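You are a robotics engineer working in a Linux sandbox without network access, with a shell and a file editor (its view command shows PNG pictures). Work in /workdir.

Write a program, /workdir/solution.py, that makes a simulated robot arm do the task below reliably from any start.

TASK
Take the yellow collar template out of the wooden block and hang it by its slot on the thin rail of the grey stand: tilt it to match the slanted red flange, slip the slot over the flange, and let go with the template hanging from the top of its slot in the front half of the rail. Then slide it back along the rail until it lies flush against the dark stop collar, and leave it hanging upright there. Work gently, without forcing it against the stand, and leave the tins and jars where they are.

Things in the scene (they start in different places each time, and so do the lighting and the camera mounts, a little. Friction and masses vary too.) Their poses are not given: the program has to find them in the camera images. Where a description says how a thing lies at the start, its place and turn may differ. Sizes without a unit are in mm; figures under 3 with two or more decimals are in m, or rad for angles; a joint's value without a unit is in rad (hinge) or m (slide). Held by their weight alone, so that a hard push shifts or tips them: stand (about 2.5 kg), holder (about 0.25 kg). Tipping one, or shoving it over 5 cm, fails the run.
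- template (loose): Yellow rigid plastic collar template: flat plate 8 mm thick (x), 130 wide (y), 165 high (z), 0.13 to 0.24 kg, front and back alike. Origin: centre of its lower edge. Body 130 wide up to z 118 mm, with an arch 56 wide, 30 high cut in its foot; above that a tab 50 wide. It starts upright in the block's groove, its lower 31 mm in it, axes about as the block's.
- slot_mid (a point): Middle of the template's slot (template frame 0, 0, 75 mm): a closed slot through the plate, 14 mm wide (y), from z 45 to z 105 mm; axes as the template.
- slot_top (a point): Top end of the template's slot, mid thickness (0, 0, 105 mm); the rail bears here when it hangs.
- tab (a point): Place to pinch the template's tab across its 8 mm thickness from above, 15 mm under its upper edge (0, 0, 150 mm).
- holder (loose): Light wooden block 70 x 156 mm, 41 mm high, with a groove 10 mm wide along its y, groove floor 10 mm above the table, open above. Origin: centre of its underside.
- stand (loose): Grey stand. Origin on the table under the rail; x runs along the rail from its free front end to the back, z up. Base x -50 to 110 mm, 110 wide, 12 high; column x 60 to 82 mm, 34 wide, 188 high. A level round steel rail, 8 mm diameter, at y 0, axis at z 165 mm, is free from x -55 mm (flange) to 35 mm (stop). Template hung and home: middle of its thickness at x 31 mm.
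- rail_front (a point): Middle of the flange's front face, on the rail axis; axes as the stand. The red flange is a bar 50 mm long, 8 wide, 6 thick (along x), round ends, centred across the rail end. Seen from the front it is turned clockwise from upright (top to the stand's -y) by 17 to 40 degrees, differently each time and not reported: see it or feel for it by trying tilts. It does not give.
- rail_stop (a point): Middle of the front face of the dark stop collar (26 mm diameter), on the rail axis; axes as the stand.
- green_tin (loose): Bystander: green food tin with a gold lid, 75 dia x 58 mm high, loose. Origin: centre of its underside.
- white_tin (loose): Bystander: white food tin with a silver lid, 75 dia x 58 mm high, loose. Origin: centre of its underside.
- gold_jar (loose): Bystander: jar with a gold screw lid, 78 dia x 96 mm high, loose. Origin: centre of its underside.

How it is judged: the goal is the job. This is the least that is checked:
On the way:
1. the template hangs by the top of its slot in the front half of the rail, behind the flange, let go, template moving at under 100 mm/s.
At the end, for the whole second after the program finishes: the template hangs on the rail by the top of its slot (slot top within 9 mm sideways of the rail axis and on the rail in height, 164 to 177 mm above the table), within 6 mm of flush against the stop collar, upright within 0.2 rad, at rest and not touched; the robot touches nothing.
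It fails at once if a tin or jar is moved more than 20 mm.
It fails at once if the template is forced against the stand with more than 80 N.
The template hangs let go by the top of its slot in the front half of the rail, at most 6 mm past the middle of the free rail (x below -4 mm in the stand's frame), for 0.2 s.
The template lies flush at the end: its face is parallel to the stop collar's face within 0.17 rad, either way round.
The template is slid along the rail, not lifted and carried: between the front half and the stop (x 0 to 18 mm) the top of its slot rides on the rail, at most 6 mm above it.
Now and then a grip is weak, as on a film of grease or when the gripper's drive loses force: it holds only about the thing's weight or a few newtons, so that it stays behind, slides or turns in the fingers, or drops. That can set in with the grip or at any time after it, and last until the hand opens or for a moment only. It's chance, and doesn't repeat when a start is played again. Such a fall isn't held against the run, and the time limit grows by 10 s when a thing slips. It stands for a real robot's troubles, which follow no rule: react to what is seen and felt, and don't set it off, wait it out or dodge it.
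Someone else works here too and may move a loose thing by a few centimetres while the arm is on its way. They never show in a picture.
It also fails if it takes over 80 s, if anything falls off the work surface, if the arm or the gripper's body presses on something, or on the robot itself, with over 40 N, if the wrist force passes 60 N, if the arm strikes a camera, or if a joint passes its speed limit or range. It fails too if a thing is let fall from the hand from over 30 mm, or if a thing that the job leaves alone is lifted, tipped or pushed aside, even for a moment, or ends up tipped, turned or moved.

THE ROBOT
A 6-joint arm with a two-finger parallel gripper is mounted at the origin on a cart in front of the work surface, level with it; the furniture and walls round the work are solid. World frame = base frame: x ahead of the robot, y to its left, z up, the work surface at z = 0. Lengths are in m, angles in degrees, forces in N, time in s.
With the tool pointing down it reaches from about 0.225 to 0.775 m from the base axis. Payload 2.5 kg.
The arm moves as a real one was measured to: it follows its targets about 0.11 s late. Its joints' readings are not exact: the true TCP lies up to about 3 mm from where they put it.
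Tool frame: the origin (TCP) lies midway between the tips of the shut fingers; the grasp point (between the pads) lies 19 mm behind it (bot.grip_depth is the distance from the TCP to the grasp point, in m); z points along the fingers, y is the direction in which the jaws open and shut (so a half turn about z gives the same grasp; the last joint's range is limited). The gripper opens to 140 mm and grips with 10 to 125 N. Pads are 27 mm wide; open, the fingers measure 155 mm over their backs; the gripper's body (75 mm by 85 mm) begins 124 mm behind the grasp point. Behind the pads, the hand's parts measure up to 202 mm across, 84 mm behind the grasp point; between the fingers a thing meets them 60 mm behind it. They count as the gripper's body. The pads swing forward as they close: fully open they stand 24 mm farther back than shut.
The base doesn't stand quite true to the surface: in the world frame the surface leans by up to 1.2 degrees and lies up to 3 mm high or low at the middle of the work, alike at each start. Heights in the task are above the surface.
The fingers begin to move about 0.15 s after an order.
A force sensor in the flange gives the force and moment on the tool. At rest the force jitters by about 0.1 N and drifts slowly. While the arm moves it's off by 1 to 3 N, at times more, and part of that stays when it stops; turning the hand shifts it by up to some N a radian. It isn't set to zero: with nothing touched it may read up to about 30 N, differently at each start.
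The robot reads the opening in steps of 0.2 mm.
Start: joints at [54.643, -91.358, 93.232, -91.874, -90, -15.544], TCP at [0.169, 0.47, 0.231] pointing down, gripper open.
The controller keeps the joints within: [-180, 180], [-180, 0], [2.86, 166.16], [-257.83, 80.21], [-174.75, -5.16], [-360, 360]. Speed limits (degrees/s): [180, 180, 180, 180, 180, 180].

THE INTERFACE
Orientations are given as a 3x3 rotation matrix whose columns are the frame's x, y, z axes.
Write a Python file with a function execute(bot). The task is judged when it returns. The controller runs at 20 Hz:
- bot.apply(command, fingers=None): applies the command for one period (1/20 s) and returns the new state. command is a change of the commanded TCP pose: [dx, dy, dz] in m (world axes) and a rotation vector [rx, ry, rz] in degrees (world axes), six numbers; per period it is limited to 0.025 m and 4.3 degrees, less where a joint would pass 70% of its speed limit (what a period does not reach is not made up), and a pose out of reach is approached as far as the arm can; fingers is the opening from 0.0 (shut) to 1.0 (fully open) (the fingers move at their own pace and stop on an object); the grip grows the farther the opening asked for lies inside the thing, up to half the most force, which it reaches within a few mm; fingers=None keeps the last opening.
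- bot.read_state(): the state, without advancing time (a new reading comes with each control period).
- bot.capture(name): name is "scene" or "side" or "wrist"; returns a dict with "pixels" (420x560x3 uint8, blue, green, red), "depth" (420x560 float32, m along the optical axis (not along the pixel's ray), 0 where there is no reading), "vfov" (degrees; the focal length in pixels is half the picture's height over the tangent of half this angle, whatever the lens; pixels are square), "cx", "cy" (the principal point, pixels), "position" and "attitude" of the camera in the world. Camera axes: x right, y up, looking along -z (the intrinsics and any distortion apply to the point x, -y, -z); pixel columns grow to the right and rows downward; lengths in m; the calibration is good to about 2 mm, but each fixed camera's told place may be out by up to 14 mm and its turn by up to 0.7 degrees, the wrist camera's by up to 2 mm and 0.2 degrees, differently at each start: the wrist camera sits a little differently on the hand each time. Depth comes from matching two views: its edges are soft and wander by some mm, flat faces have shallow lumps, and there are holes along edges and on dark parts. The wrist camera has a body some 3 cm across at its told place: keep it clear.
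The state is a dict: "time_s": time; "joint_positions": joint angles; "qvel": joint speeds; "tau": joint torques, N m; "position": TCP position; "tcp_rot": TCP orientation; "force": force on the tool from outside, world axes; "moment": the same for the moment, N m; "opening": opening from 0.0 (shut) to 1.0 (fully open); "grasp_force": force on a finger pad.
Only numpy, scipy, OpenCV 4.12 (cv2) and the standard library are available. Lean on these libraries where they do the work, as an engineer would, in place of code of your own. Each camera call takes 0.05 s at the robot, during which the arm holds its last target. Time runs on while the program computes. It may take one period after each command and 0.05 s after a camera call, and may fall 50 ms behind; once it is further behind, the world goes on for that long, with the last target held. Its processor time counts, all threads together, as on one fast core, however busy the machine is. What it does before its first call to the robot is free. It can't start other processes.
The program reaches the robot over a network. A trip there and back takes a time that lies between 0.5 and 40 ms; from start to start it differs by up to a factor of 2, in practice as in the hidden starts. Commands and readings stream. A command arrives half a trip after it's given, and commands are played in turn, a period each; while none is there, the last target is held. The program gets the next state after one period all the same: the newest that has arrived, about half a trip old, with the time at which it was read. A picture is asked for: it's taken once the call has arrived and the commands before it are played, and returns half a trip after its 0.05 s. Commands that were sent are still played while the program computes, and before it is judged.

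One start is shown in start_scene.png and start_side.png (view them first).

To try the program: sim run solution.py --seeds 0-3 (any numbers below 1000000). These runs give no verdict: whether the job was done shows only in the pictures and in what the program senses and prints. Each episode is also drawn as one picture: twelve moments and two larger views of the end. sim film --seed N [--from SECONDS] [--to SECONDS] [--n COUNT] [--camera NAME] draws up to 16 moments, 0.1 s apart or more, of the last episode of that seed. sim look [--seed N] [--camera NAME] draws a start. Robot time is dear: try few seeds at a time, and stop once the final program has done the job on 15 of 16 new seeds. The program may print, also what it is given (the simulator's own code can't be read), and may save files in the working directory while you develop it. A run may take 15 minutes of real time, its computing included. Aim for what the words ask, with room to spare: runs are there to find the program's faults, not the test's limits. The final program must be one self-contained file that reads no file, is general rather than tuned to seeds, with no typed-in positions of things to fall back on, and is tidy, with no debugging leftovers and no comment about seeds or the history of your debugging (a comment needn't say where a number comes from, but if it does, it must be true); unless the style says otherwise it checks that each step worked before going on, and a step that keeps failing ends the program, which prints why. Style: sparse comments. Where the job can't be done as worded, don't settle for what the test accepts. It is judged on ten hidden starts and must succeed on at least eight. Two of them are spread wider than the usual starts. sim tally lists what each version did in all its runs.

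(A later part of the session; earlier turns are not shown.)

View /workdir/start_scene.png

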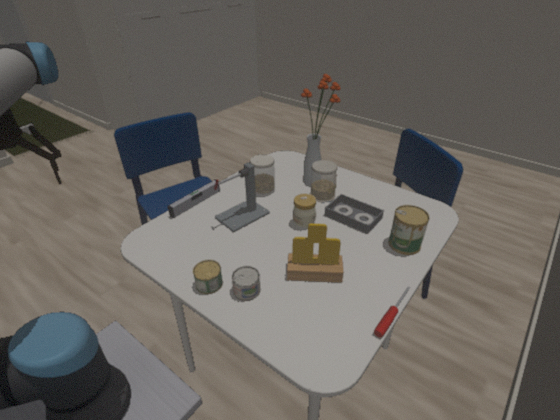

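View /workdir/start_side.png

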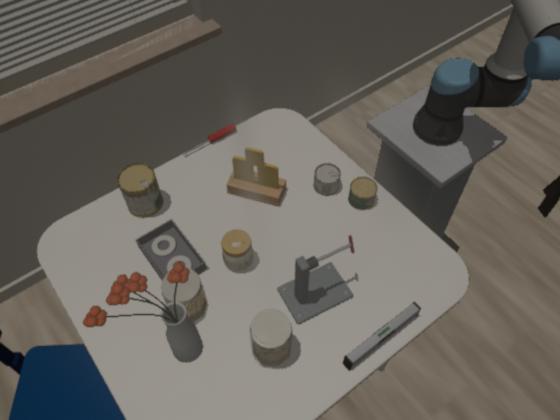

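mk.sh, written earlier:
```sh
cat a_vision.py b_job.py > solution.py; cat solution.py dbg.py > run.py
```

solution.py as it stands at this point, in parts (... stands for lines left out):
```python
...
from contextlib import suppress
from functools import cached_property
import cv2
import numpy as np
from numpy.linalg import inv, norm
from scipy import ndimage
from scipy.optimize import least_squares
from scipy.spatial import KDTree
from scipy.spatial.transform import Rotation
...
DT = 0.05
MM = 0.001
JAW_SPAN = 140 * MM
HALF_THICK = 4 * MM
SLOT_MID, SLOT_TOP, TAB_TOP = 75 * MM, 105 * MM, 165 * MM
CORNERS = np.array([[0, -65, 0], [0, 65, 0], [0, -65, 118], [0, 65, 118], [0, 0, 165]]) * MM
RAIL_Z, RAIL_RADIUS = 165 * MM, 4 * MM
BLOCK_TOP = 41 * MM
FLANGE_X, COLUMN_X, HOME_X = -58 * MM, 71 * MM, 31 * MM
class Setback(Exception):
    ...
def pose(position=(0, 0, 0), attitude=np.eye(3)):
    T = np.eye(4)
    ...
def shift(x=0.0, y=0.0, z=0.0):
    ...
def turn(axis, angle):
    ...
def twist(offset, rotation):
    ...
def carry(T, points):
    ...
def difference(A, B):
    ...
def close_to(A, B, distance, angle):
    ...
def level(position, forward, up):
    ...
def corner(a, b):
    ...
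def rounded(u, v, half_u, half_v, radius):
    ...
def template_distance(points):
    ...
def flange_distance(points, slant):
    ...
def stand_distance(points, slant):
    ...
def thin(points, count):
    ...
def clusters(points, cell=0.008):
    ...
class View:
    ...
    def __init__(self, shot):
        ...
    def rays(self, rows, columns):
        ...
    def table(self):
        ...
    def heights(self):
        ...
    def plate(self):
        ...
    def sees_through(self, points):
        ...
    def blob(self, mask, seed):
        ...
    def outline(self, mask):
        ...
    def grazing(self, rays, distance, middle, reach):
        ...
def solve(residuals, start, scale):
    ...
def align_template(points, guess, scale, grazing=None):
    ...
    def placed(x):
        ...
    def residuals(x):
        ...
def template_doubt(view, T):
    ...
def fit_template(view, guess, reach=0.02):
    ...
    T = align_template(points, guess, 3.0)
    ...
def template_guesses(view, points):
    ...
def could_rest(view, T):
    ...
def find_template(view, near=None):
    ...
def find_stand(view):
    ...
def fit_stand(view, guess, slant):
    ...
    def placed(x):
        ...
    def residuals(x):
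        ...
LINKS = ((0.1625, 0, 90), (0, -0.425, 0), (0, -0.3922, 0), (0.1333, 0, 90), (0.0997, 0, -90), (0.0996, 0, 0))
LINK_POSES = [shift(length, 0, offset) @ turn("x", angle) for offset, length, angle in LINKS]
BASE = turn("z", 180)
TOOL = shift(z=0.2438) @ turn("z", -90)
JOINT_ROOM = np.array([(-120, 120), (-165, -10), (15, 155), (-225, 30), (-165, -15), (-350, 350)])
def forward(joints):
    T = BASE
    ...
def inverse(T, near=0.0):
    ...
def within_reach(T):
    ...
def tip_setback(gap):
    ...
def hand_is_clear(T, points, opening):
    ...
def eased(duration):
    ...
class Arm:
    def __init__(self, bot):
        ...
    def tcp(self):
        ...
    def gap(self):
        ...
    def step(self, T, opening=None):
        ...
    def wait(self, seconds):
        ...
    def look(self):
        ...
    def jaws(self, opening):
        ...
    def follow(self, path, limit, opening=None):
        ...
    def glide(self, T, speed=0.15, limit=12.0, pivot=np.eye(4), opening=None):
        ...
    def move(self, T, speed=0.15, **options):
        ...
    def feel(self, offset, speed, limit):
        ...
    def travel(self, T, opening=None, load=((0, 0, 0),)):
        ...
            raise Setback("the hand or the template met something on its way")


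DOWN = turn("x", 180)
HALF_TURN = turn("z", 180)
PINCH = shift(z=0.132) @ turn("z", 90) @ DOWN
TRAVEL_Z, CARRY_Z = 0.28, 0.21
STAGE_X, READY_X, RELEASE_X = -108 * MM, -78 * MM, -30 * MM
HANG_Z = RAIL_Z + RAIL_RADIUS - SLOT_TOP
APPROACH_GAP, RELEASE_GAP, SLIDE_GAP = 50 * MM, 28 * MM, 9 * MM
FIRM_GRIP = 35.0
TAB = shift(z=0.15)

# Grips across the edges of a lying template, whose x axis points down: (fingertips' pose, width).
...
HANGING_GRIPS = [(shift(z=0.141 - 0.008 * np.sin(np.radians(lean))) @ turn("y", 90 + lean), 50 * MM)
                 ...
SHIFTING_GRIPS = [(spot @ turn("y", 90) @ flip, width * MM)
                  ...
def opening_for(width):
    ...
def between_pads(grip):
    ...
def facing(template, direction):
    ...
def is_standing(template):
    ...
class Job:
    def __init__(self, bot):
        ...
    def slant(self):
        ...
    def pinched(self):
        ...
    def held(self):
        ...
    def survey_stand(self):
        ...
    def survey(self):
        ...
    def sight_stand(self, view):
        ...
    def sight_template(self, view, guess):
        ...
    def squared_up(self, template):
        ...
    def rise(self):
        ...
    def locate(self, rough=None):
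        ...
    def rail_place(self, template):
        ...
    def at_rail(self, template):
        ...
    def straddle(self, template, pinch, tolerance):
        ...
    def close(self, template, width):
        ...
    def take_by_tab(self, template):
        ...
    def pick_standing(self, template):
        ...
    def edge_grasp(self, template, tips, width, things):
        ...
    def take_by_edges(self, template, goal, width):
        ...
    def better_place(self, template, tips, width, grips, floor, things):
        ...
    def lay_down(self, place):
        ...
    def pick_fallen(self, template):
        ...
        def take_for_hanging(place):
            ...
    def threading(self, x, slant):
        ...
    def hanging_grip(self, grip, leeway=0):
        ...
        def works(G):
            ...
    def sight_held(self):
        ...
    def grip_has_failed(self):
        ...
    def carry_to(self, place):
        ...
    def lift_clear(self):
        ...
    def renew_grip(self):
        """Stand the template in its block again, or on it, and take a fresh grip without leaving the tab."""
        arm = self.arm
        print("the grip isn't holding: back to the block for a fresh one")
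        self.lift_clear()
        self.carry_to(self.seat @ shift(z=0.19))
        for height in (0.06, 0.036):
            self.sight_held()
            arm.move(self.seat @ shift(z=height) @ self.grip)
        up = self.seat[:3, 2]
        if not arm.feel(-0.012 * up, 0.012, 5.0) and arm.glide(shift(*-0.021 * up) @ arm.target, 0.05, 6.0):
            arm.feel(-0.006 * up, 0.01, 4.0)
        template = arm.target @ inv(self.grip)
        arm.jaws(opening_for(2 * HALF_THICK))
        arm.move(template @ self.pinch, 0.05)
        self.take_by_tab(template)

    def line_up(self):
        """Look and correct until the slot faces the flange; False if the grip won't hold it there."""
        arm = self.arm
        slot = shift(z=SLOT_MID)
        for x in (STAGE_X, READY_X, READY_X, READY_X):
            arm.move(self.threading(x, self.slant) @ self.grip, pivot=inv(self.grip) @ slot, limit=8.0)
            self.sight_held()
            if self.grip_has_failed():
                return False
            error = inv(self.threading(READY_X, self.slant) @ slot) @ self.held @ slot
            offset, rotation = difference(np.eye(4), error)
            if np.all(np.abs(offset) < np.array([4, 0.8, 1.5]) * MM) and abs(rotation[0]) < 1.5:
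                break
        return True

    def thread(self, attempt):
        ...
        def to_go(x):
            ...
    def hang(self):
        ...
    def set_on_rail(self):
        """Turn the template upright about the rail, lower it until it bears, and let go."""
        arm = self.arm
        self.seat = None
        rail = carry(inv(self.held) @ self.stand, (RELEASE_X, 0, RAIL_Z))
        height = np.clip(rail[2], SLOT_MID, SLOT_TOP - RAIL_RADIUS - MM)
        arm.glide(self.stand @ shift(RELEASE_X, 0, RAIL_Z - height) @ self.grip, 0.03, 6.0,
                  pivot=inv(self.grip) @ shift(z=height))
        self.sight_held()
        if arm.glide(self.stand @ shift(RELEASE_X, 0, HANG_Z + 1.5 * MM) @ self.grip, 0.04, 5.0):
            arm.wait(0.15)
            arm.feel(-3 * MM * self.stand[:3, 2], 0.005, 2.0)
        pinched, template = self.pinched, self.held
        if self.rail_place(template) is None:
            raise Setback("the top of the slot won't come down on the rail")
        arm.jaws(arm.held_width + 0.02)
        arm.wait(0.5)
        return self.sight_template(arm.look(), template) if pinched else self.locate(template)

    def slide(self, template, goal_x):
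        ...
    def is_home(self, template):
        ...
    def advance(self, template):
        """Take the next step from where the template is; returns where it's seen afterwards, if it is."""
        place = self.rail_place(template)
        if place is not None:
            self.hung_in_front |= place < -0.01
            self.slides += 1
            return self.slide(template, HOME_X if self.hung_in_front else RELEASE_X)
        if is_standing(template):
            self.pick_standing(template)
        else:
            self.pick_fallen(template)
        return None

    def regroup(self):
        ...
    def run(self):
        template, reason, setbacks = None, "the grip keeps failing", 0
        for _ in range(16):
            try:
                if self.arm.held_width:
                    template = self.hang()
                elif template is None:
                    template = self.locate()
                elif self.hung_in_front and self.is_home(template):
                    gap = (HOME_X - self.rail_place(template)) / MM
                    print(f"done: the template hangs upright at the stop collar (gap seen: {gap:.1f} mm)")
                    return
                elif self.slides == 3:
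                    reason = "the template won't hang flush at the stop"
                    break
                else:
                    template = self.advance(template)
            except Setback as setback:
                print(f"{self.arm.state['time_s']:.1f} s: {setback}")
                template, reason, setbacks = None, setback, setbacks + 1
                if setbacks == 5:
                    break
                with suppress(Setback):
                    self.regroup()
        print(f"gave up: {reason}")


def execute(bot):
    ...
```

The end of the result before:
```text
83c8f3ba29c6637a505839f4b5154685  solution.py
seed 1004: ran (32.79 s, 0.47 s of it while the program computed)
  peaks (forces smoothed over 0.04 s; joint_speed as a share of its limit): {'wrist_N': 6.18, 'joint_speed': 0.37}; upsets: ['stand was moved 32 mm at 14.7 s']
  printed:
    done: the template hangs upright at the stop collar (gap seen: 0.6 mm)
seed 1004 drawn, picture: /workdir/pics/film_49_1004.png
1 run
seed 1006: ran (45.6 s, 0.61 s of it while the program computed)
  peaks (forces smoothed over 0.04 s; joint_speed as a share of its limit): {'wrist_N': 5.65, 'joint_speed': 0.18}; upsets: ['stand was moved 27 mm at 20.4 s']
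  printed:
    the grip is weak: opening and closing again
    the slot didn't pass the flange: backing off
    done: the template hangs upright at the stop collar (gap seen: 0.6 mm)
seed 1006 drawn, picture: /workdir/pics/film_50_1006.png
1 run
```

```bash
cd /workdir; sim run solution.py --seeds 2000-2007 | grep -v -E "drawn|printed:"
```

```text
seed 2000: ran (36.58 s, 0.57 s of it while the program computed)
  peaks (forces smoothed over 0.04 s; joint_speed as a share of its limit): {'wrist_N': 5.28, 'joint_speed': 0.2}; upsets: ['stand was moved 18 mm at 3.4 s']
    done: the template hangs upright at the stop collar (gap seen: 1.0 mm)
seed 2001: ran (34.98 s, 0.57 s of it while the program computed)
  peaks (forces smoothed over 0.04 s; joint_speed as a share of its limit): {'wrist_N': 5.63, 'joint_speed': 0.29}
    done: the template hangs upright at the stop collar (gap seen: 0.5 mm)
seed 2002: ran (35.5 s, 0.64 s of it while the program computed)
  peaks (forces smoothed over 0.04 s; joint_speed as a share of its limit): {'wrist_N': 3.92, 'joint_speed': 0.2}
    done: the template hangs upright at the stop collar (gap seen: 0.3 mm)
seed 2003: ran (36.22 s, 0.74 s of it while the program computed)
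  peaks (forces smoothed over 0.04 s; joint_speed as a share of its limit): {'wrist_N': 5.6, 'joint_speed': 0.25}
    done: the template hangs upright at the stop collar (gap seen: 0.6 mm)
seed 2004: ran (34.72 s, 0.42 s of it while the program computed)
  peaks (forces smoothed over 0.04 s; joint_speed as a share of its limit): {'wrist_N': 5.16, 'joint_speed': 0.26}; upsets: ['stand was moved 35 mm at 15.8 s']
    done: the template hangs upright at the stop collar (gap seen: 0.6 mm)
seed 2005: ran (34.61 s, 0.81 s of it while the program computed)
  peaks (forces smoothed over 0.04 s; joint_speed as a share of its limit): {'wrist_N': 4.94, 'joint_speed': 0.23}
    done: the template hangs upright at the stop collar (gap seen: 0.9 mm)
seed 2006: ran (34.69 s, 0.46 s of it while the program computed)
  peaks (forces smoothed over 0.04 s; joint_speed as a share of its limit): {'wrist_N': 5.0, 'joint_speed': 0.18}; upsets: ['stand was moved 24 mm at 15.0 s']
    done: the template hangs upright at the stop collar (gap seen: 0.2 mm)
seed 2007: ran (35.2 s, 0.54 s of it while the program computed)
  peaks (forces smoothed over 0.04 s; joint_speed as a share of its limit): {'wrist_N': 4.37, 'joint_speed': 0.22}; upsets: ['stand was moved 34 mm at 16.1 s']
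    done: the template hangs upright at the stop collar (gap seen: 0.6 mm)
8 run
```

```bash
cd /workdir; sim run solution.py --seeds 2008-2015 | grep -v -E "drawn|printed:"; python3 - <<'E'
import cv2,glob,numpy as np
o=[]
for s in range(2000,2016):
    im=cv2.imread(glob.glob(f'pics/film_*_{s}.png')[0]); w=im[800:1010,170:420]; d=cv2.resize(im[760:1060,780:1110],(231,210))
    t=np.hstack([w,d]); cv2.putText(t,str(s),(3,18),0,.6,(0,0,255),2); o.append(t)
cv2.imwrite('m.png',np.vstack([np.hstack(o[i:i+4]) for i in range(0,16,4)]))
E
sim tally | tail -8; md5sum solution.py
```

View /workdir/m.png

```text
seed 2008: ran (36.02 s, 0.57 s of it while the program computed)
  peaks (forces smoothed over 0.04 s; joint_speed as a share of its limit): {'wrist_N': 4.01, 'joint_speed': 0.19}
    done: the template hangs upright at the stop collar (gap seen: 0.2 mm)
seed 2009: ran (33.51 s, 0.7 s of it while the program computed)
  peaks (forces smoothed over 0.04 s; joint_speed as a share of its limit): {'wrist_N': 6.11, 'joint_speed': 0.29}; upsets: ['stand was moved 31 mm at 14.5 s']
    done: the template hangs upright at the stop collar (gap seen: 1.1 mm)
seed 2010: ran (34.07 s, 0.53 s of it while the program computed)
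  peaks (forces smoothed over 0.04 s; joint_speed as a share of its limit): {'wrist_N': 5.33, 'joint_speed': 0.23}
    done: the template hangs upright at the stop collar (gap seen: 1.4 mm)
seed 2011: ran (40.01 s, 1.24 s of it while the program computed)
  peaks (forces smoothed over 0.04 s; joint_speed as a share of its limit): {'wrist_N': 8.24, 'joint_speed': 0.24}; upsets: ['stand was moved 30 mm at 32.2 s']
    10.9 s: the template slipped out of the fingers
    the template stuck on the rail
    done: the template hangs upright at the stop collar (gap seen: 0.4 mm)
seed 2012: ran (32.38 s, 0.82 s of it while the program computed)
  peaks (forces smoothed over 0.04 s; joint_speed as a share of its limit): {'wrist_N': 4.9, 'joint_speed': 0.31}
    done: the template hangs upright at the stop collar (gap seen: 0.5 mm)
seed 2013: ran (34.22 s, 0.55 s of it while the program computed)
  peaks (forces smoothed over 0.04 s; joint_speed as a share of its limit): {'wrist_N': 4.63, 'joint_speed': 0.3}; upsets: ['stand was moved 24 mm at 15.6 s']
    done: the template hangs upright at the stop collar (gap seen: 0.3 mm)
seed 2014: ran (33.33 s, 0.57 s of it while the program computed)
  peaks (forces smoothed over 0.04 s; joint_speed as a share of its limit): {'wrist_N': 5.62, 'joint_speed': 0.27}; upsets: ['stand was moved 28 mm at 15.5 s']
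    done: the template hangs upright at the stop collar (gap seen: 1.0 mm)
seed 2015: ran (34.97 s, 0.6 s of it while the program computed)
  peaks (forces smoothed over 0.04 s; joint_speed as a share of its limit): {'wrist_N': 5.36, 'joint_speed': 0.31}; upsets: ['stand was moved 31 mm at 16.1 s']
    done: the template hangs upright at the stop collar (gap seen: 0.2 mm)
8 run
version 12, runf.py: 1 runs, on seeds 8; peak wrist force 6 N, highest fall 0 mm, largest shift of a thing to be left alone 0 mm
version 13, runf.py: 2 runs, on seeds 10-11; peak wrist force 21 N, highest fall 156 mm, largest shift of a thing to be left alone 4 mm
version 14, runf.py: 2 runs, on seeds 10-11; peak wrist force 31 N, highest fall 174 mm, largest shift of a thing to be left alone 1 mm
version 15, runf.py: 1 runs, on seeds 10; peak wrist force 12 N, highest fall 171 mm, largest shift of a thing to be left alone 0 mm
version 16, runf.py: 1 runs, on seeds 5; peak wrist force 6 N, highest fall 0 mm, largest shift of a thing to be left alone 0 mm
version 17, solution.py: 8 runs, on seeds 1000-1007; peak wrist force 10 N, highest fall 1 mm, largest shift of a thing to be left alone 0 mm
version 18, run.py: 2 runs, on seeds 1004,1006; peak wrist force 10 N, highest fall 1 mm, largest shift of a thing to be left alone 0 mm
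version 19, solution.py as it stands: 18 runs, on seeds 1004,1006,2000-2015; peak wrist force 8 N, highest fall 0 mm, largest shift of a thing to be left alone 5 mm
83c8f3ba29c6637a505839f4b5154685  solution.py
```

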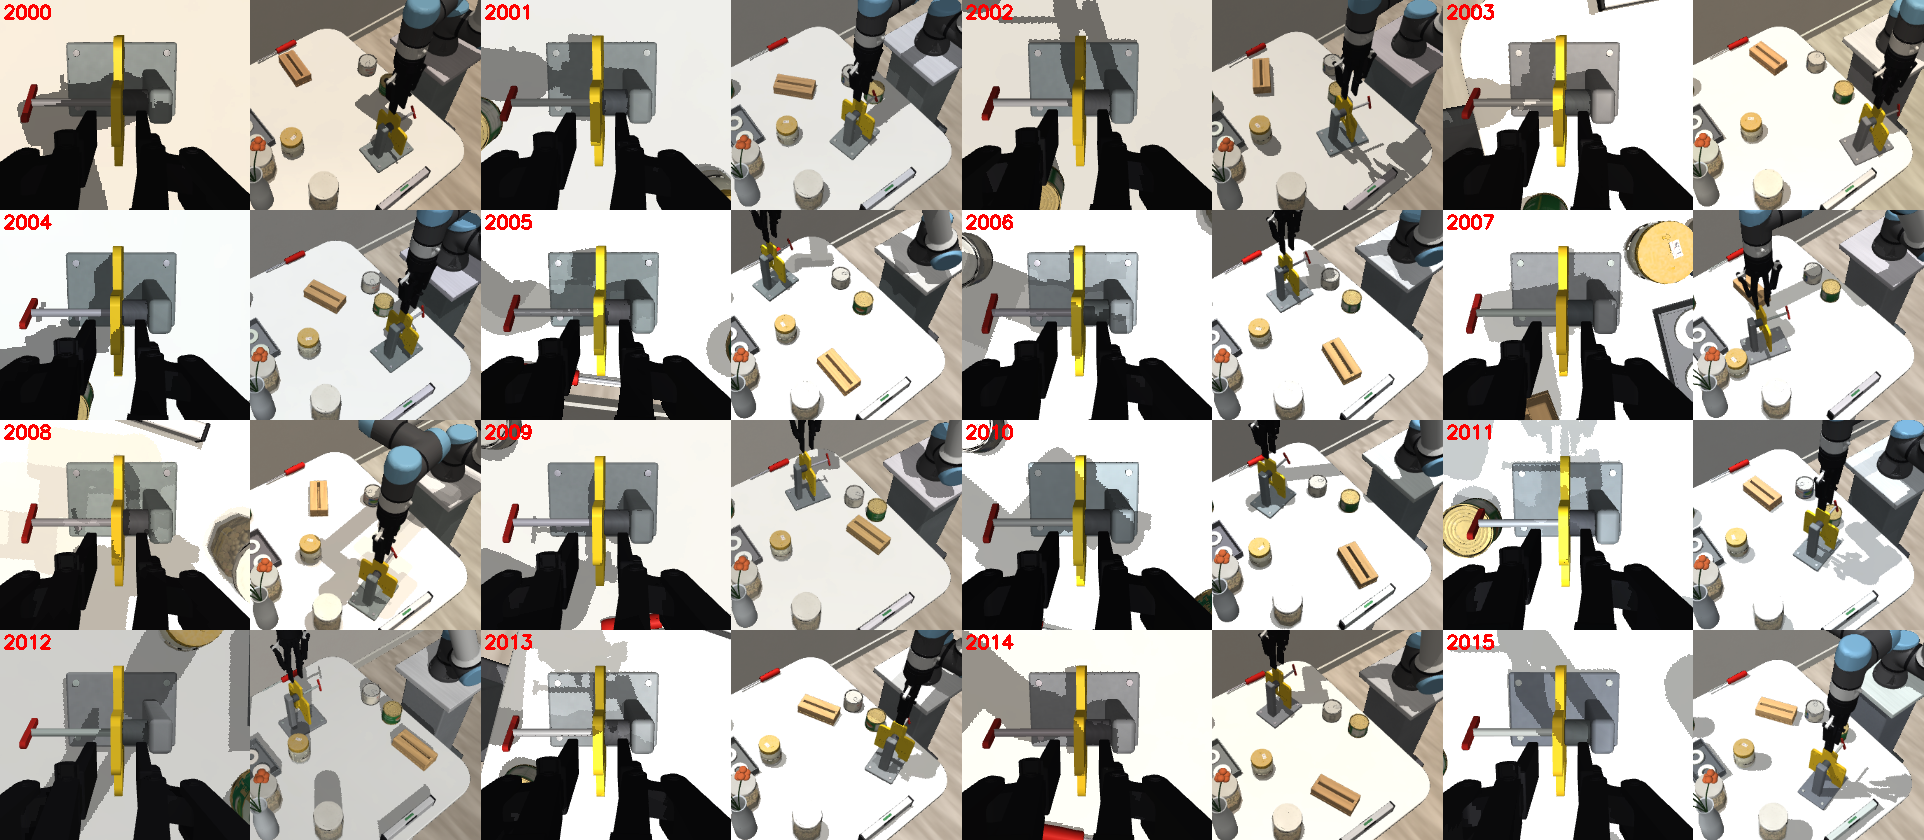

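```bash
cd /workdir; sim film --seed 2011 --from 29 --to 38 --n 16 --camera side; sim film --seed 2011 --from 30 --to 37.5 --n 16 --camera wrist; sim tally | head -12; sim tally --help
```

```text
picture: /workdir/pics/part_2_2011.png
picture: /workdir/pics/part_3_2011.png
versions 1-7: 19 runs
version 8, runf.py: 2 runs, on seeds 3-4; peak wrist force 11 N, highest fall 172 mm, largest shift of a thing to be left alone 4 mm
version 9, runf.py: 1 runs, on seeds 6; peak wrist force 7 N, highest fall 0 mm, largest shift of a thing to be left alone 0 mm
version 10, run.py: 8 runs, on seeds 7-14; peak wrist force 6 N, highest fall 0 mm, largest shift of a thing to be left alone 4 mm
version 11, runf.py: 1 runs, on seeds 12; peak wrist force 6 N, highest fall 12 mm, largest shift of a thing to be left alone 0 mm
version 12, runf.py: 1 runs, on seeds 8; peak wrist force 6 N, highest fall 0 mm, largest shift of a thing to be left alone 0 mm
version 13, runf.py: 2 runs, on seeds 10-11; peak wrist force 21 N, highest fall 156 mm, largest shift of a thing to be left alone 4 mm
version 14, runf.py: 2 runs, on seeds 10-11; peak wrist force 31 N, highest fall 174 mm, largest shift of a thing to be left alone 1 mm
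version 15, runf.py: 1 runs, on seeds 10; peak wrist force 12 N, highest fall 171 mm, largest shift of a thing to be left alone 0 mm
version 16, runf.py: 1 runs, on seeds 5; peak wrist force 6 N, highest fall 0 mm, largest shift of a thing to be left alone 0 mm
version 17, solution.py: 8 runs, on seeds 1000-1007; peak wrist force 10 N, highest fall 1 mm, largest shift of a thing to be left alone 0 mm
version 18, run.py: 2 runs, on seeds 1004,1006; peak wrist force 10 N, highest fall 1 mm, largest shift of a thing to be left alone 0 mm
usage: sim tally [-h] [program]

positional arguments:
  program

options:
  -h, --help  show this help message and exit
```

View /workdir/pics/part_2_2011.png

View /workdir/pics/part_3_2011.png

```bash
cd /workdir; sim tally solution.py; python3 - <<'E'
import cv2,glob,numpy as np
# first and last scene thumbnails of each episode, differenced
o=[]
for s in [1004,1006]+list(range(2000,2016)):
    im=cv2.imread(sorted(glob.glob(f'pics/film_*_{s}.png'))[-1]); a=im[70:215,60:260]; b=im[520:665,960:1160]
    t=cv2.resize(np.clip(cv2.absdiff(a,b).astype(int)*2+a//4,0,255).astype('u1'),None,fx=1.6,fy=1.6); cv2.putText(t,str(s),(3,225),0,.6,(0,0,255),2); o.append(t)
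cv2.imwrite('m.png',np.vstack([np.hstack(o[i:i+6]) for i in range(0,18,6)]))
E
```

View /workdir/m.png

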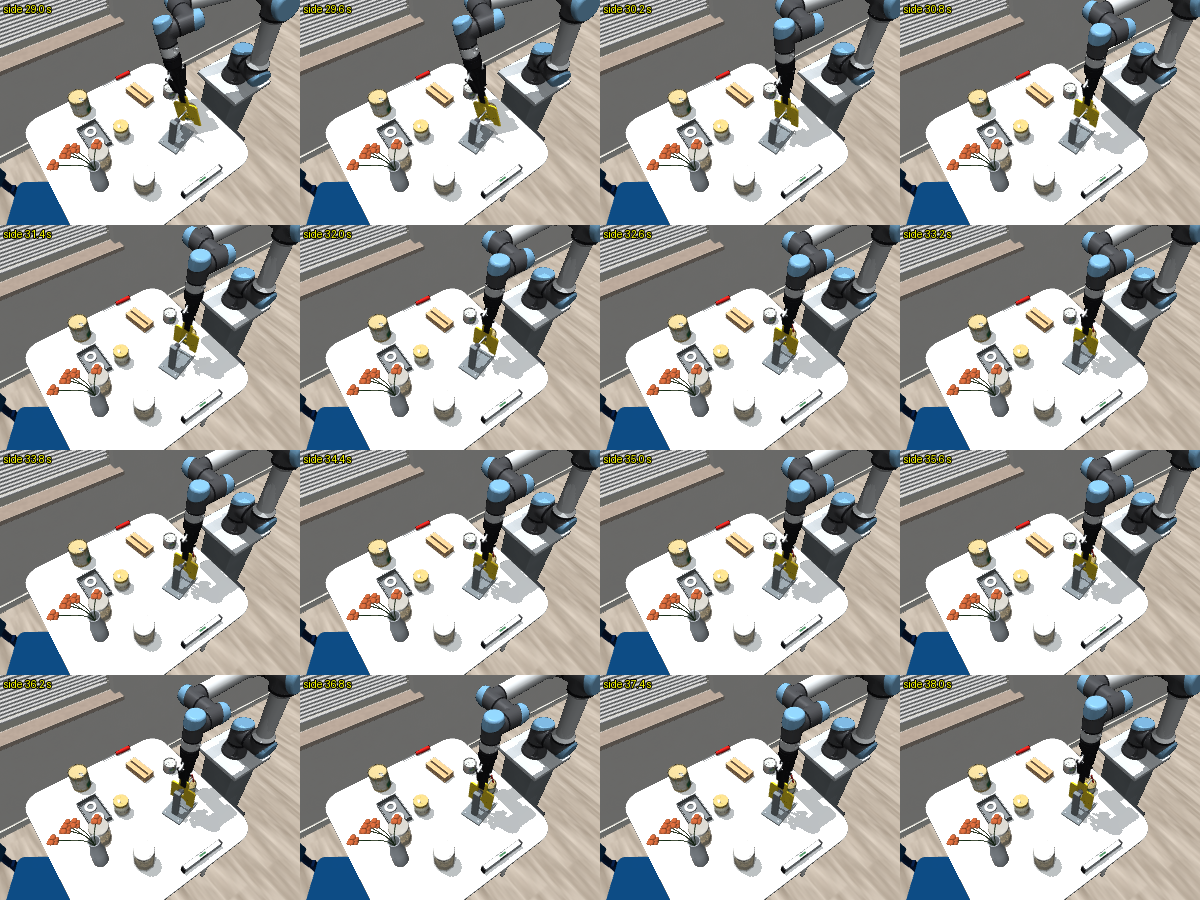

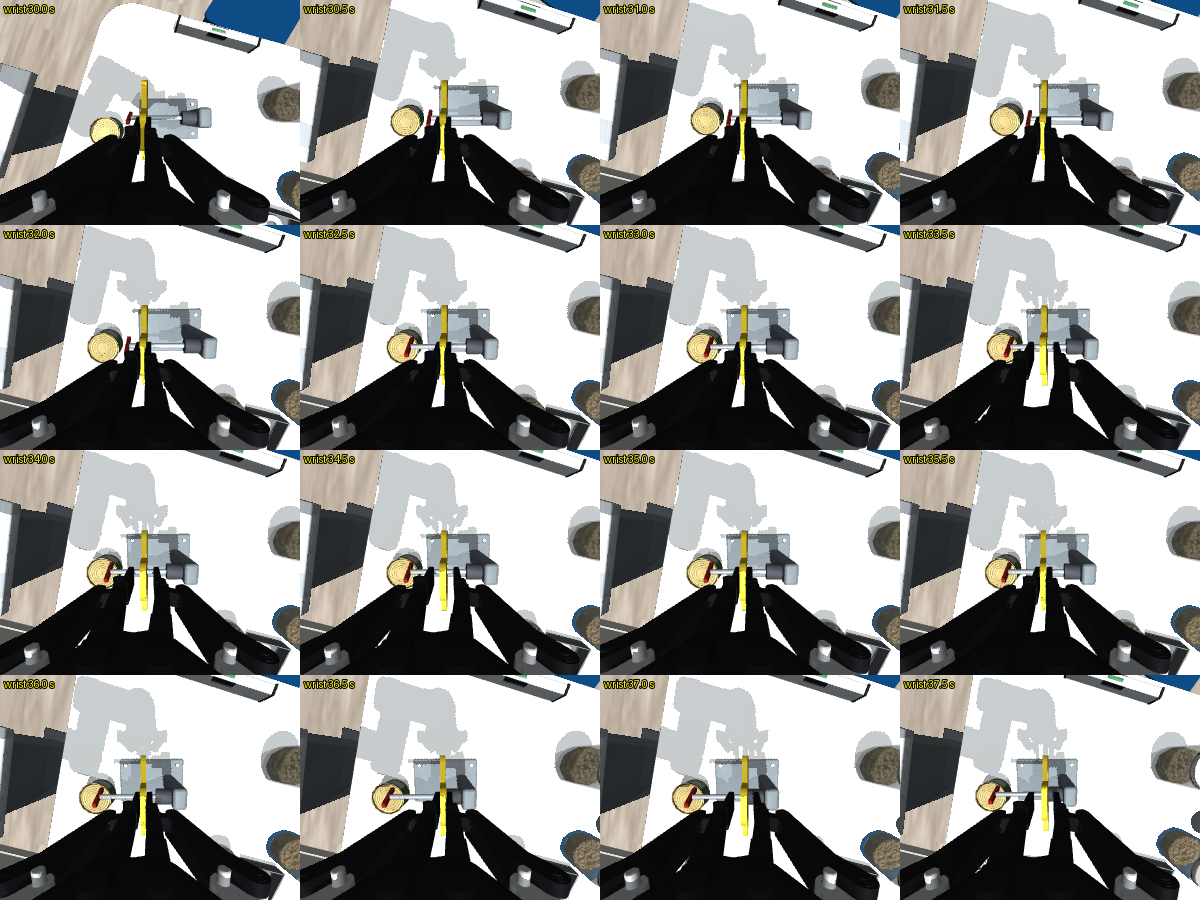

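```text
versions 1-7: 19 runs
version 8, runf.py: 2 runs, on seeds 3-4; peak wrist force 11 N, highest fall 172 mm, largest shift of a thing to be left alone 4 mm
version 9, runf.py: 1 runs, on seeds 6; peak wrist force 7 N, highest fall 0 mm, largest shift of a thing to be left alone 0 mm
version 10, run.py: 8 runs, on seeds 7-14; peak wrist force 6 N, highest fall 0 mm, largest shift of a thing to be left alone 4 mm
version 11, runf.py: 1 runs, on seeds 12; peak wrist force 6 N, highest fall 12 mm, largest shift of a thing to be left alone 0 mm
version 12, runf.py: 1 runs, on seeds 8; peak wrist force 6 N, highest fall 0 mm, largest shift of a thing to be left alone 0 mm
version 13, runf.py: 2 runs, on seeds 10-11; peak wrist force 21 N, highest fall 156 mm, largest shift of a thing to be left alone 4 mm
version 14, runf.py: 2 runs, on seeds 10-11; peak wrist force 31 N, highest fall 174 mm, largest shift of a thing to be left alone 1 mm
version 15, runf.py: 1 runs, on seeds 10; peak wrist force 12 N, highest fall 171 mm, largest shift of a thing to be left alone 0 mm
version 16, runf.py: 1 runs, on seeds 5; peak wrist force 6 N, highest fall 0 mm, largest shift of a thing to be left alone 0 mm
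version 17, solution.py: 8 runs, on seeds 1000-1007; peak wrist force 10 N, highest fall 1 mm, largest shift of a thing to be left alone 0 mm
version 18, run.py: 2 runs, on seeds 1004,1006; peak wrist force 10 N, highest fall 1 mm, largest shift of a thing to be left alone 0 mm
version 19, solution.py as it stands: 18 runs, on seeds 1004,1006,2000-2015; peak wrist force 8 N, highest fall 0 mm, largest shift of a thing to be left alone 5 mm
```

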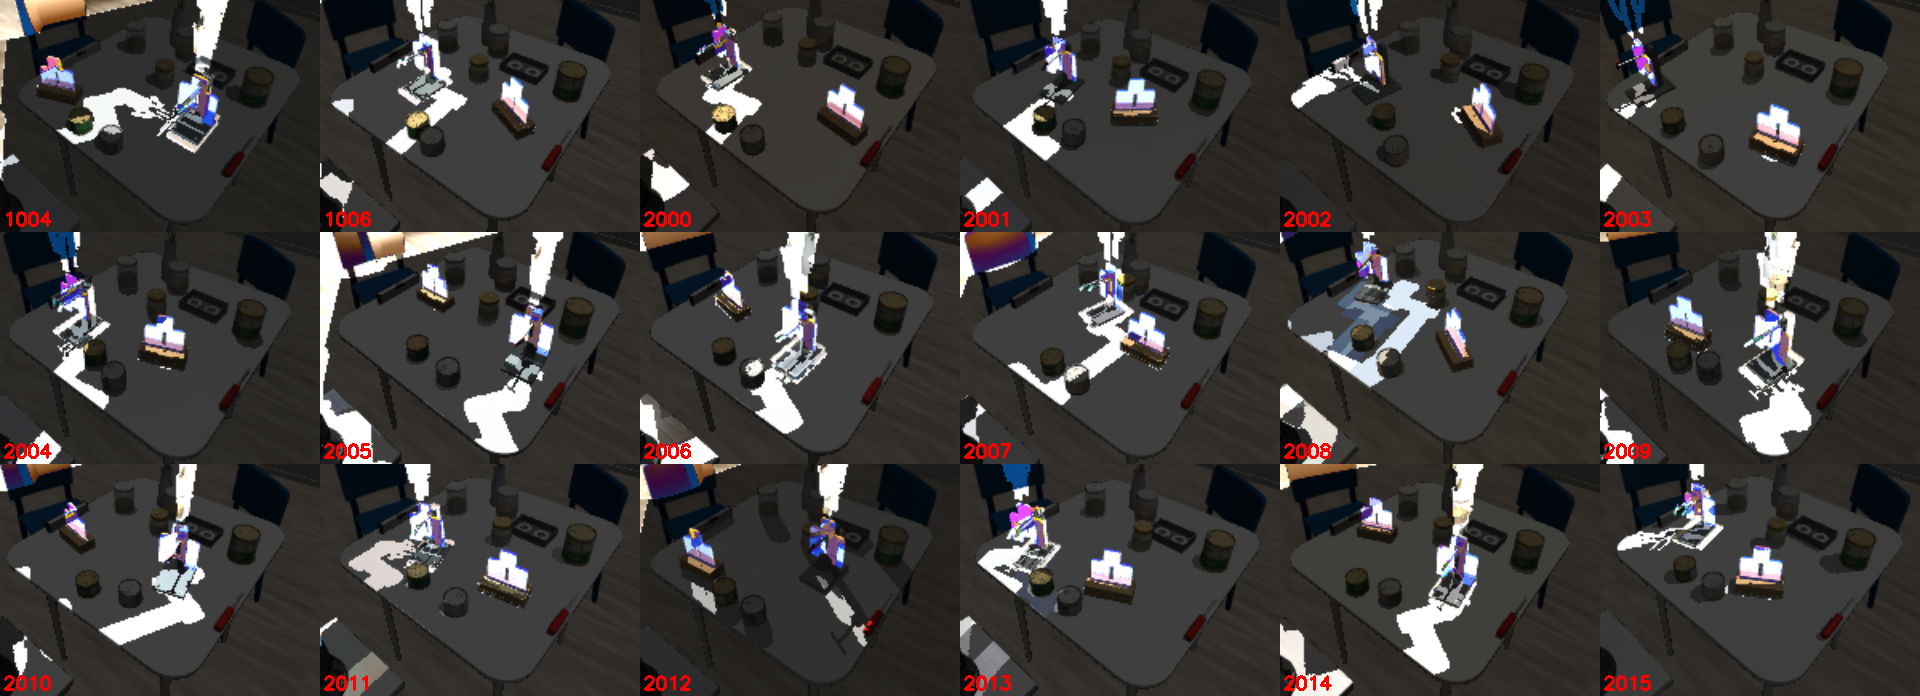

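```bash
cd /workdir; python3 - <<'E'
s=open('b_job.py').read()
def rep(a,b):
    global s
    assert s.count(a)==1,a
    s=s.replace(a,b)
rep('''        pinched, template = self.pinched, self.held
''','''        self.sight_held()
        pinched, template = self.pinched, self.held
''')
rep('''        return self.sight_template(arm.look(), template) if pinched else self.locate(template)
''','''        if not pinched:
            return self.locate(template)
        view = arm.look()
        self.sight_stand(view)
        return self.sight_template(view, template)
''')
rep('''            self.hung_in_front |= place < -0.01
''','''            self.hung_in_front |= place < -0.01
            if not self.hung_in_front:
                print("the template hangs too far back: bringing it to the front half first")
''')
rep("elif self.slides == 3:","elif self.slides == 4:")
open('b_job.py','w').write(s)
E
sh mk.sh; cat > t17.py <<'E'
from solution import *
import pickle,glob
np.set_printoptions(suppress=True,precision=1)
for f in sorted(glob.glob('d/r_*')):
    sh=pickle.load(open(f,'rb'))['shots']
    for a,b in zip(sh,sh[1:]):
        if a[2]['grasp_force']>35 and b[0]=='wrist' and abs(b[2]['opening']*140-28)<1 and b[2]['position'][2]<.21:
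            r=fit_stand(View(b[1]),b[3],28)
            print(f[4:-4],None if r is None else (difference(b[3],r[0])[0]*1e3,difference(b[3],r[0])[1][2].round(1)))
E
python3 t17.py
sed 's/-78 \* MM, -30 \* MM/-78 * MM, -30 * MM/' run.py > runf.py; cat >> runf.py <<'E'
_sr=Job.set_on_rail
def _late(s):
    global RELEASE_X
    RELEASE_X=0.0
    try: return _sr(s)
    finally: RELEASE_X=-0.03
Job.set_on_rail=_late
E
sim run runf.py --seeds 2011
```

```text
217390 (array([ 0.2, -0.1, -0.1]), np.float64(-0.0))
217417 (array([0.2, 0.3, 0. ]), np.float64(-0.1))
217677 (array([ 0.1, -0. ,  0.1]), np.float64(-0.2))
217968 (array([ 0.1, -0. , -0. ]), np.float64(0.1))
217970 (array([ 0.3, -0.1, -0.1]), np.float64(-0.1))
217974 (array([ 0.2,  0.1, -0.1]), np.float64(-0.1))
21910807 (array([ 0.2, -0.2,  0. ]), np.float64(0.2))
21929628 (array([ 0. ,  0.2, -0. ]), np.float64(-0.1))
21929954 (array([-0.1,  0.3,  0. ]), np.float64(-0.1))
21930245 (array([ 0.1,  0. , -0.1]), np.float64(-0.2))
21930370 (array([0.3, 0.9, 0. ]), np.float64(-0.8))
21943801 (array([-0.1, -0. , -0. ]), np.float64(0.2))
21944245 (array([ 0.2,  0. , -0. ]), np.float64(0.1))
21944446 (array([-0.1, -0. , -0. ]), np.float64(-0.1))
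21944709 (array([ 0.1, -0.1,  0.1]), np.float64(0.1))
21993585 (array([ 0.1, -0. ,  0. ]), np.float64(-0.1))
22119800 (array([ 0.1, -0.2,  0. ]), np.float64(0.0))
22192811 (array([ 0.3,  0.5, -0.1]), np.float64(-0.2))
seed 2011: ran (36.25 s, 0.88 s of it while the program computed)
  peaks (forces smoothed over 0.04 s; joint_speed as a share of its limit): {'wrist_N': 5.58, 'joint_speed': 0.24}; upsets: ['stand was moved 30 mm at 25.0 s']
  printed:
      0.9   survey T [ 571.8 -183.    31.3   10.2   -0.8   -1. ] S [529. 132.   0.  16.   0.   0.]
      5.7   sight_template #2 [ 560.2 -194.6    9.7   10.6    0.5    0.3]
      5.7 pick_standing
      7.2   sight_template #3 [ 560.8 -194.8   10.    10.8    0.4    0.1]
      8.9   sight_template #4 [ 560.2 -194.5   10.    11.2    0.6    0.3]
    the grip is weak: opening and closing again
     12.1 hang
     15.7   sight_held #5 grip [  0.   -0.  132.1   0.    0.   -0. ] 62N S [533.3 133.3   2.5  16.4] 21.7
     17.5   sight_held #6 grip [  0.    0.1 132.1   0.    0.   -0. ] 62N S [533.2 134.2   3.1  16.8] 21.5
     18.4   sight_held #7 grip [  0.   -0.1 132.1   0.    0.    0.2] 62N S [533.3 133.9   3.   16.6] 21.5
     18.4 thread
     21.8   sight_held #8 grip [  0.   -0.1 132.1   0.    0.    0.1] 62N S [533.3 133.5   2.8  16.6] 21.8
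     21.8 set_on_rail
     23.9   sight_held #9 grip [  0.   -0.2 132.    0.    0.    0.1] 62N S [533.5 132.8   2.6  16.2] 22.0
     25.9    follow False limit 2.0 peak [-0.9 -0.7  4.8] 8/13
     26.1   sight_held #10 grip [  0.   -0.  132.1   0.    0.   -0. ] 62N S [561.9 141.7   2.6  16.2] 21.2
     27.4   sight_template #11 [533.4 134.9  66.7  16.4   0.1   1.8] top-in-stand [-29.4  -1.  169.1   0.2  -0.    1.4]
     27.4 slide
     32.4    follow False limit 3.0 peak [-5.  -1.2  2.1] 26/45
     34.5   sight_template #12 [589.8 151.1  66.4  18.    0.1   1.8] top-in-stand [ 29.5  -0.5 169.1   1.5  -0.1   1.4]
    done: the template hangs upright at the stop collar (gap seen: 1.5 mm)
    grip events [(9.72, 61, 6.0), (9.97, 9, 7.6), (10.78, 42, 6.5), (26.45, 0, 10.0)]
     34.8 d/r_22325113.pkl
seed 2011 drawn, picture: /workdir/pics/film_67_2011.png
1 run
```

```bash
cd /workdir; sim run runf.py --seeds 2012 | sed -n '1,2p;/set_on_rail/,$p'
```

```text
seed 2012: ran (40.03 s, 0.72 s of it while the program computed)
  peaks (forces smoothed over 0.04 s; joint_speed as a share of its limit): {'wrist_N': 5.95, 'joint_speed': 0.31}
     18.6 set_on_rail
     20.8   sight_held #9 grip [  0.   -0.4 132.2   0.    0.    0. ] 61N S [ 626.6 -151.1    1.2   -2.3] 20.6
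     22.7    follow False limit 2.0 peak [-0.5  0.5  4.5] 7/12
     22.8   sight_held #10 grip [  0.   -0.2 132.2   0.    0.   -0.1] 61N S [ 626.6 -151.1    1.3   -2.3] 20.8
     24.0   sight_template #11 [ 625.9 -151.5   65.4   -2.3    0.7    0.3] top-in-stand [ -1.    0.1 169.2   0.1   0.2  -0.1]
    the template hangs too far back: bringing it to the front half first
     24.0 slide
     28.2   sight_template #12 [ 597.2 -150.2   65.5   -2.2    0.8    0.3] top-in-stand [-29.1   0.1 169.1   0.3   0.3  -0.1]
     28.2 slide
     28.8   sight_template #13 [ 597.9 -149.9   65.6   -2.4    0.6    0.4] top-in-stand [-28.9   0.3 169.2   0.    0.    0.1]
     30.6   sight_template #14 [ 597.5 -149.8   65.6   -2.1    0.8    0.6] top-in-stand [-28.8   0.1 169.2   0.3   0.2   0.2]
     36.1    follow False limit 3.0 peak [-4.2  1.   2.3] 32/45
     38.2   sight_template #15 [ 656.5 -153.4   65.2   -2.2    0.9    0.1] top-in-stand [ 30.5   0.3 169.3   0.2   0.4  -0.3]
    done: the template hangs upright at the stop collar (gap seen: 0.5 mm)
    grip events [(7.4, 62, 5.8), (23.14, 0, 9.8)]
     38.5 d/r_22342281.pkl
seed 2012 drawn, picture: /workdir/pics/film_68_2012.png
1 run
```

```bash
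cd /workdir; md5sum solution.py; sim run solution.py --seeds 3000-3007 | grep -v -E "drawn|printed:"
```

```text
e9c0b70e2e988dc2f7ba9dd8a0cb5939  solution.py
seed 3000: ran (34.03 s, 0.47 s of it while the program computed)
  peaks (forces smoothed over 0.04 s; joint_speed as a share of its limit): {'wrist_N': 4.97, 'joint_speed': 0.21}; upsets: ['stand was moved 17 mm at 16.0 s']
    done: the template hangs upright at the stop collar (gap seen: 0.9 mm)
seed 3001: ran (37.6 s, 0.53 s of it while the program computed)
  peaks (forces smoothed over 0.04 s; joint_speed as a share of its limit): {'wrist_N': 5.4, 'joint_speed': 0.28}
    the grip is weak: opening and closing again
    the grip is weak: opening and closing again
    done: the template hangs upright at the stop collar (gap seen: 0.7 mm)
seed 3002: ran (34.34 s, 0.55 s of it while the program computed)
  peaks (forces smoothed over 0.04 s; joint_speed as a share of its limit): {'wrist_N': 5.84, 'joint_speed': 0.24}
    done: the template hangs upright at the stop collar (gap seen: 0.2 mm)
seed 3003: ran (33.57 s, 0.66 s of it while the program computed)
  peaks (forces smoothed over 0.04 s; joint_speed as a share of its limit): {'wrist_N': 7.27, 'joint_speed': 0.21}
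    done: the template hangs upright at the stop collar (gap seen: 0.4 mm)
seed 3004: ran (34.46 s, 0.55 s of it while the program computed)
  peaks (forces smoothed over 0.04 s; joint_speed as a share of its limit): {'wrist_N': 6.19, 'joint_speed': 0.24}
    done: the template hangs upright at the stop collar (gap seen: 0.4 mm)
seed 3005: ran (35.63 s, 0.55 s of it while the program computed)
  peaks (forces smoothed over 0.04 s; joint_speed as a share of its limit): {'wrist_N': 5.25, 'joint_speed': 0.22}
    done: the template hangs upright at the stop collar (gap seen: 0.5 mm)
seed 3006: ran (34.68 s, 0.62 s of it while the program computed)
  peaks (forces smoothed over 0.04 s; joint_speed as a share of its limit): {'wrist_N': 5.13, 'joint_speed': 0.26}
    done: the template hangs upright at the stop collar (gap seen: 0.7 mm)
seed 3007: ran (34.57 s, 0.92 s of it while the program computed)
  peaks (forces smoothed over 0.04 s; joint_speed as a share of its limit): {'wrist_N': 4.74, 'joint_speed': 0.28}
    done: the template hangs upright at the stop collar (gap seen: 0.3 mm)
8 run
```

```bash
cd /workdir; sim run solution.py --seeds 3008-3015 | grep -v -E "drawn|printed:"; python3 - <<'E'
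import cv2,glob,numpy as np
o=[]
for s in range(3000,3016):
    im=cv2.imread(glob.glob(f'pics/film_*_{s}.png')[0]); w=im[800:1010,170:420]
    a=im[70:215,60:260]; b=im[520:665,960:1160]
    d=cv2.resize(np.clip(cv2.absdiff(a,b).astype(int)*2+a//4,0,255).astype('u1'),(250,210))
    t=np.hstack([w,d]); cv2.putText(t,str(s),(3,18),0,.6,(0,0,255),2); o.append(t)
cv2.imwrite('m.png',np.vstack([np.hstack(o[i:i+4]) for i in range(0,16,4)]))
E
sim tally | tail -1; md5sum solution.py; grep -nE "pickle|open\(|seed [0-9]" solution.py
```

View /workdir/m.png

```text
seed 3008: ran (34.18 s, 1.05 s of it while the program computed)
  peaks (forces smoothed over 0.04 s; joint_speed as a share of its limit): {'wrist_N': 4.45, 'joint_speed': 0.24}; upsets: ['stand was moved 26 mm at 17.7 s']
    done: the template hangs upright at the stop collar (gap seen: 0.4 mm)
seed 3009: ran (34.83 s, 1.04 s of it while the program computed)
  peaks (forces smoothed over 0.04 s; joint_speed as a share of its limit): {'wrist_N': 5.19, 'joint_speed': 0.23}; upsets: ['stand was moved 21 mm at 7.6 s']
    done: the template hangs upright at the stop collar (gap seen: 1.1 mm)
seed 3010: ran (37.02 s, 0.69 s of it while the program computed)
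  peaks (forces smoothed over 0.04 s; joint_speed as a share of its limit): {'wrist_N': 6.47, 'joint_speed': 0.19}; upsets: ['stand was moved 18 mm at 16.9 s']
    done: the template hangs upright at the stop collar (gap seen: 0.4 mm)
seed 3011: ran (35.31 s, 1.06 s of it while the program computed)
  peaks (forces smoothed over 0.04 s; joint_speed as a share of its limit): {'wrist_N': 5.9, 'joint_speed': 0.23}; upsets: ['stand was moved 27 mm at 15.2 s']
    done: the template hangs upright at the stop collar (gap seen: 0.5 mm)
seed 3012: ran (36.4 s, 0.92 s of it while the program computed)
  peaks (forces smoothed over 0.04 s; joint_speed as a share of its limit): {'wrist_N': 4.45, 'joint_speed': 0.2}
    done: the template hangs upright at the stop collar (gap seen: 0.5 mm)
seed 3013: ran (35.24 s, 0.65 s of it while the program computed)
  peaks (forces smoothed over 0.04 s; joint_speed as a share of its limit): {'wrist_N': 4.76, 'joint_speed': 0.22}
    done: the template hangs upright at the stop collar (gap seen: 1.3 mm)
seed 3014: ran (35.36 s, 0.86 s of it while the program computed)
  peaks (forces smoothed over 0.04 s; joint_speed as a share of its limit): {'wrist_N': 4.69, 'joint_speed': 0.27}; upsets: ['stand was moved 22 mm at 16.5 s']
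    done: the template hangs upright at the stop collar (gap seen: 0.4 mm)
seed 3015: ran (36.48 s, 0.93 s of it while the program computed)
  peaks (forces smoothed over 0.04 s; joint_speed as a share of its limit): {'wrist_N': 5.34, 'joint_speed': 0.19}; upsets: ['stand was moved 17 mm at 3.6 s']
    done: the template hangs upright at the stop collar (gap seen: 0.7 mm)
8 run
version 21, solution.py as it stands: 16 runs, on seeds 3000-3015; peak wrist force 7 N, highest fall 0 mm, largest shift of a thing to be left alone 3 mm
e9c0b70e2e988dc2f7ba9dd8a0cb5939  solution.py
```

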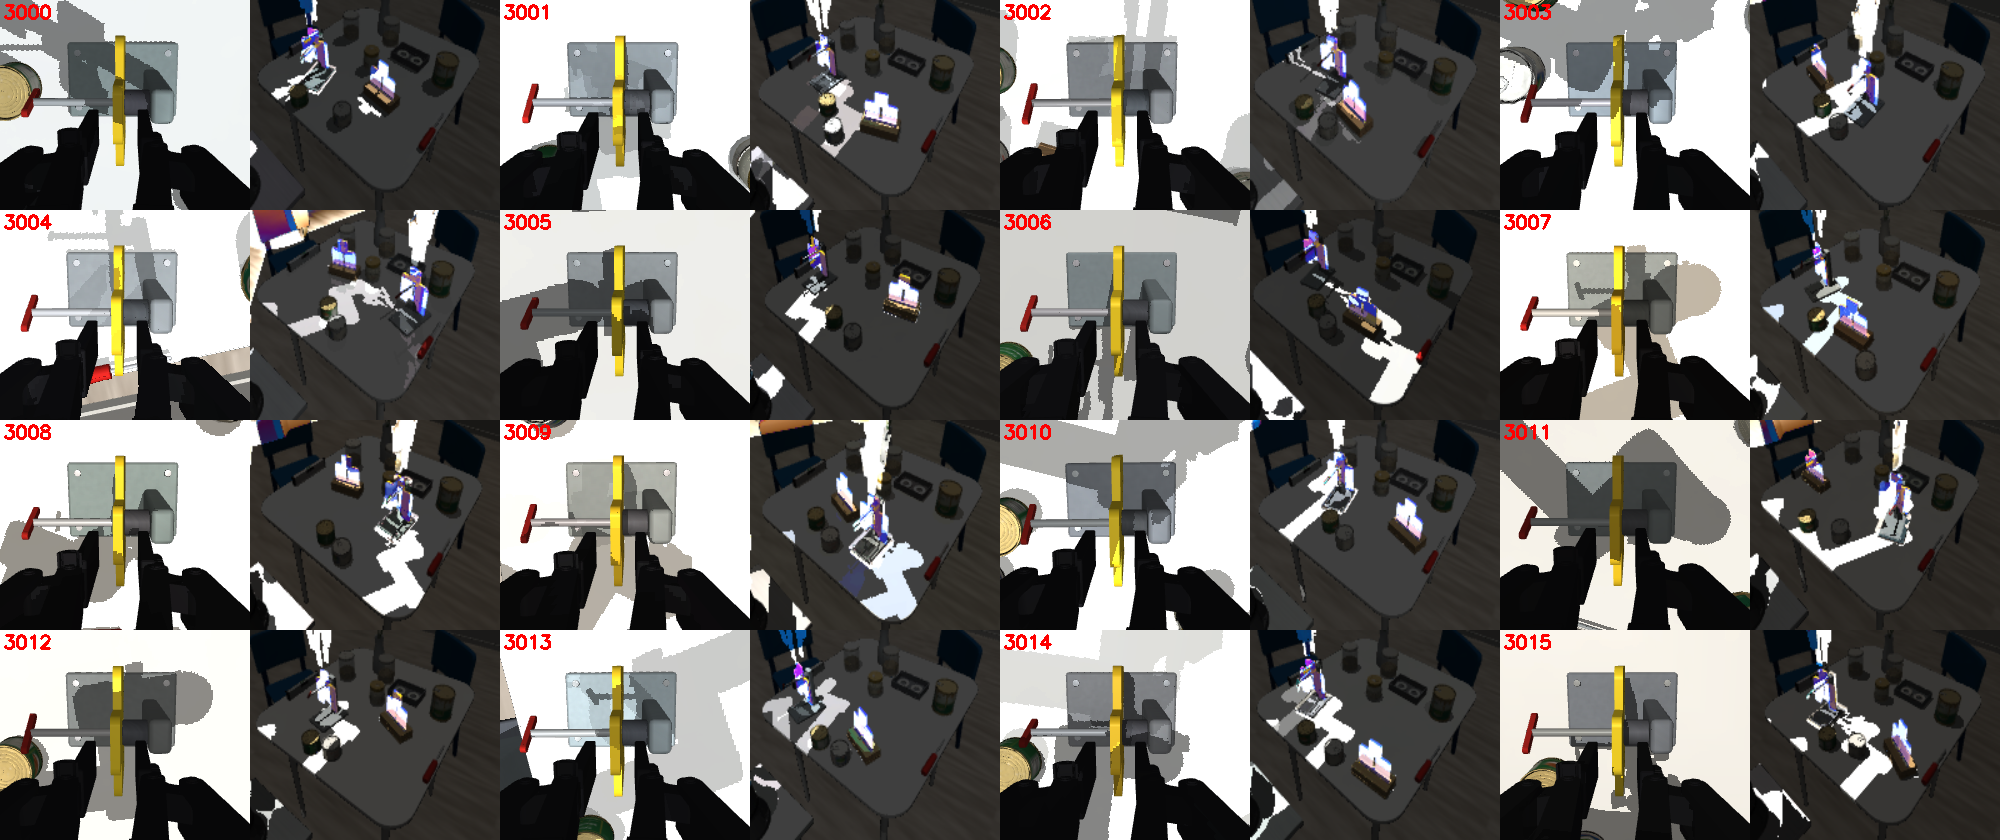

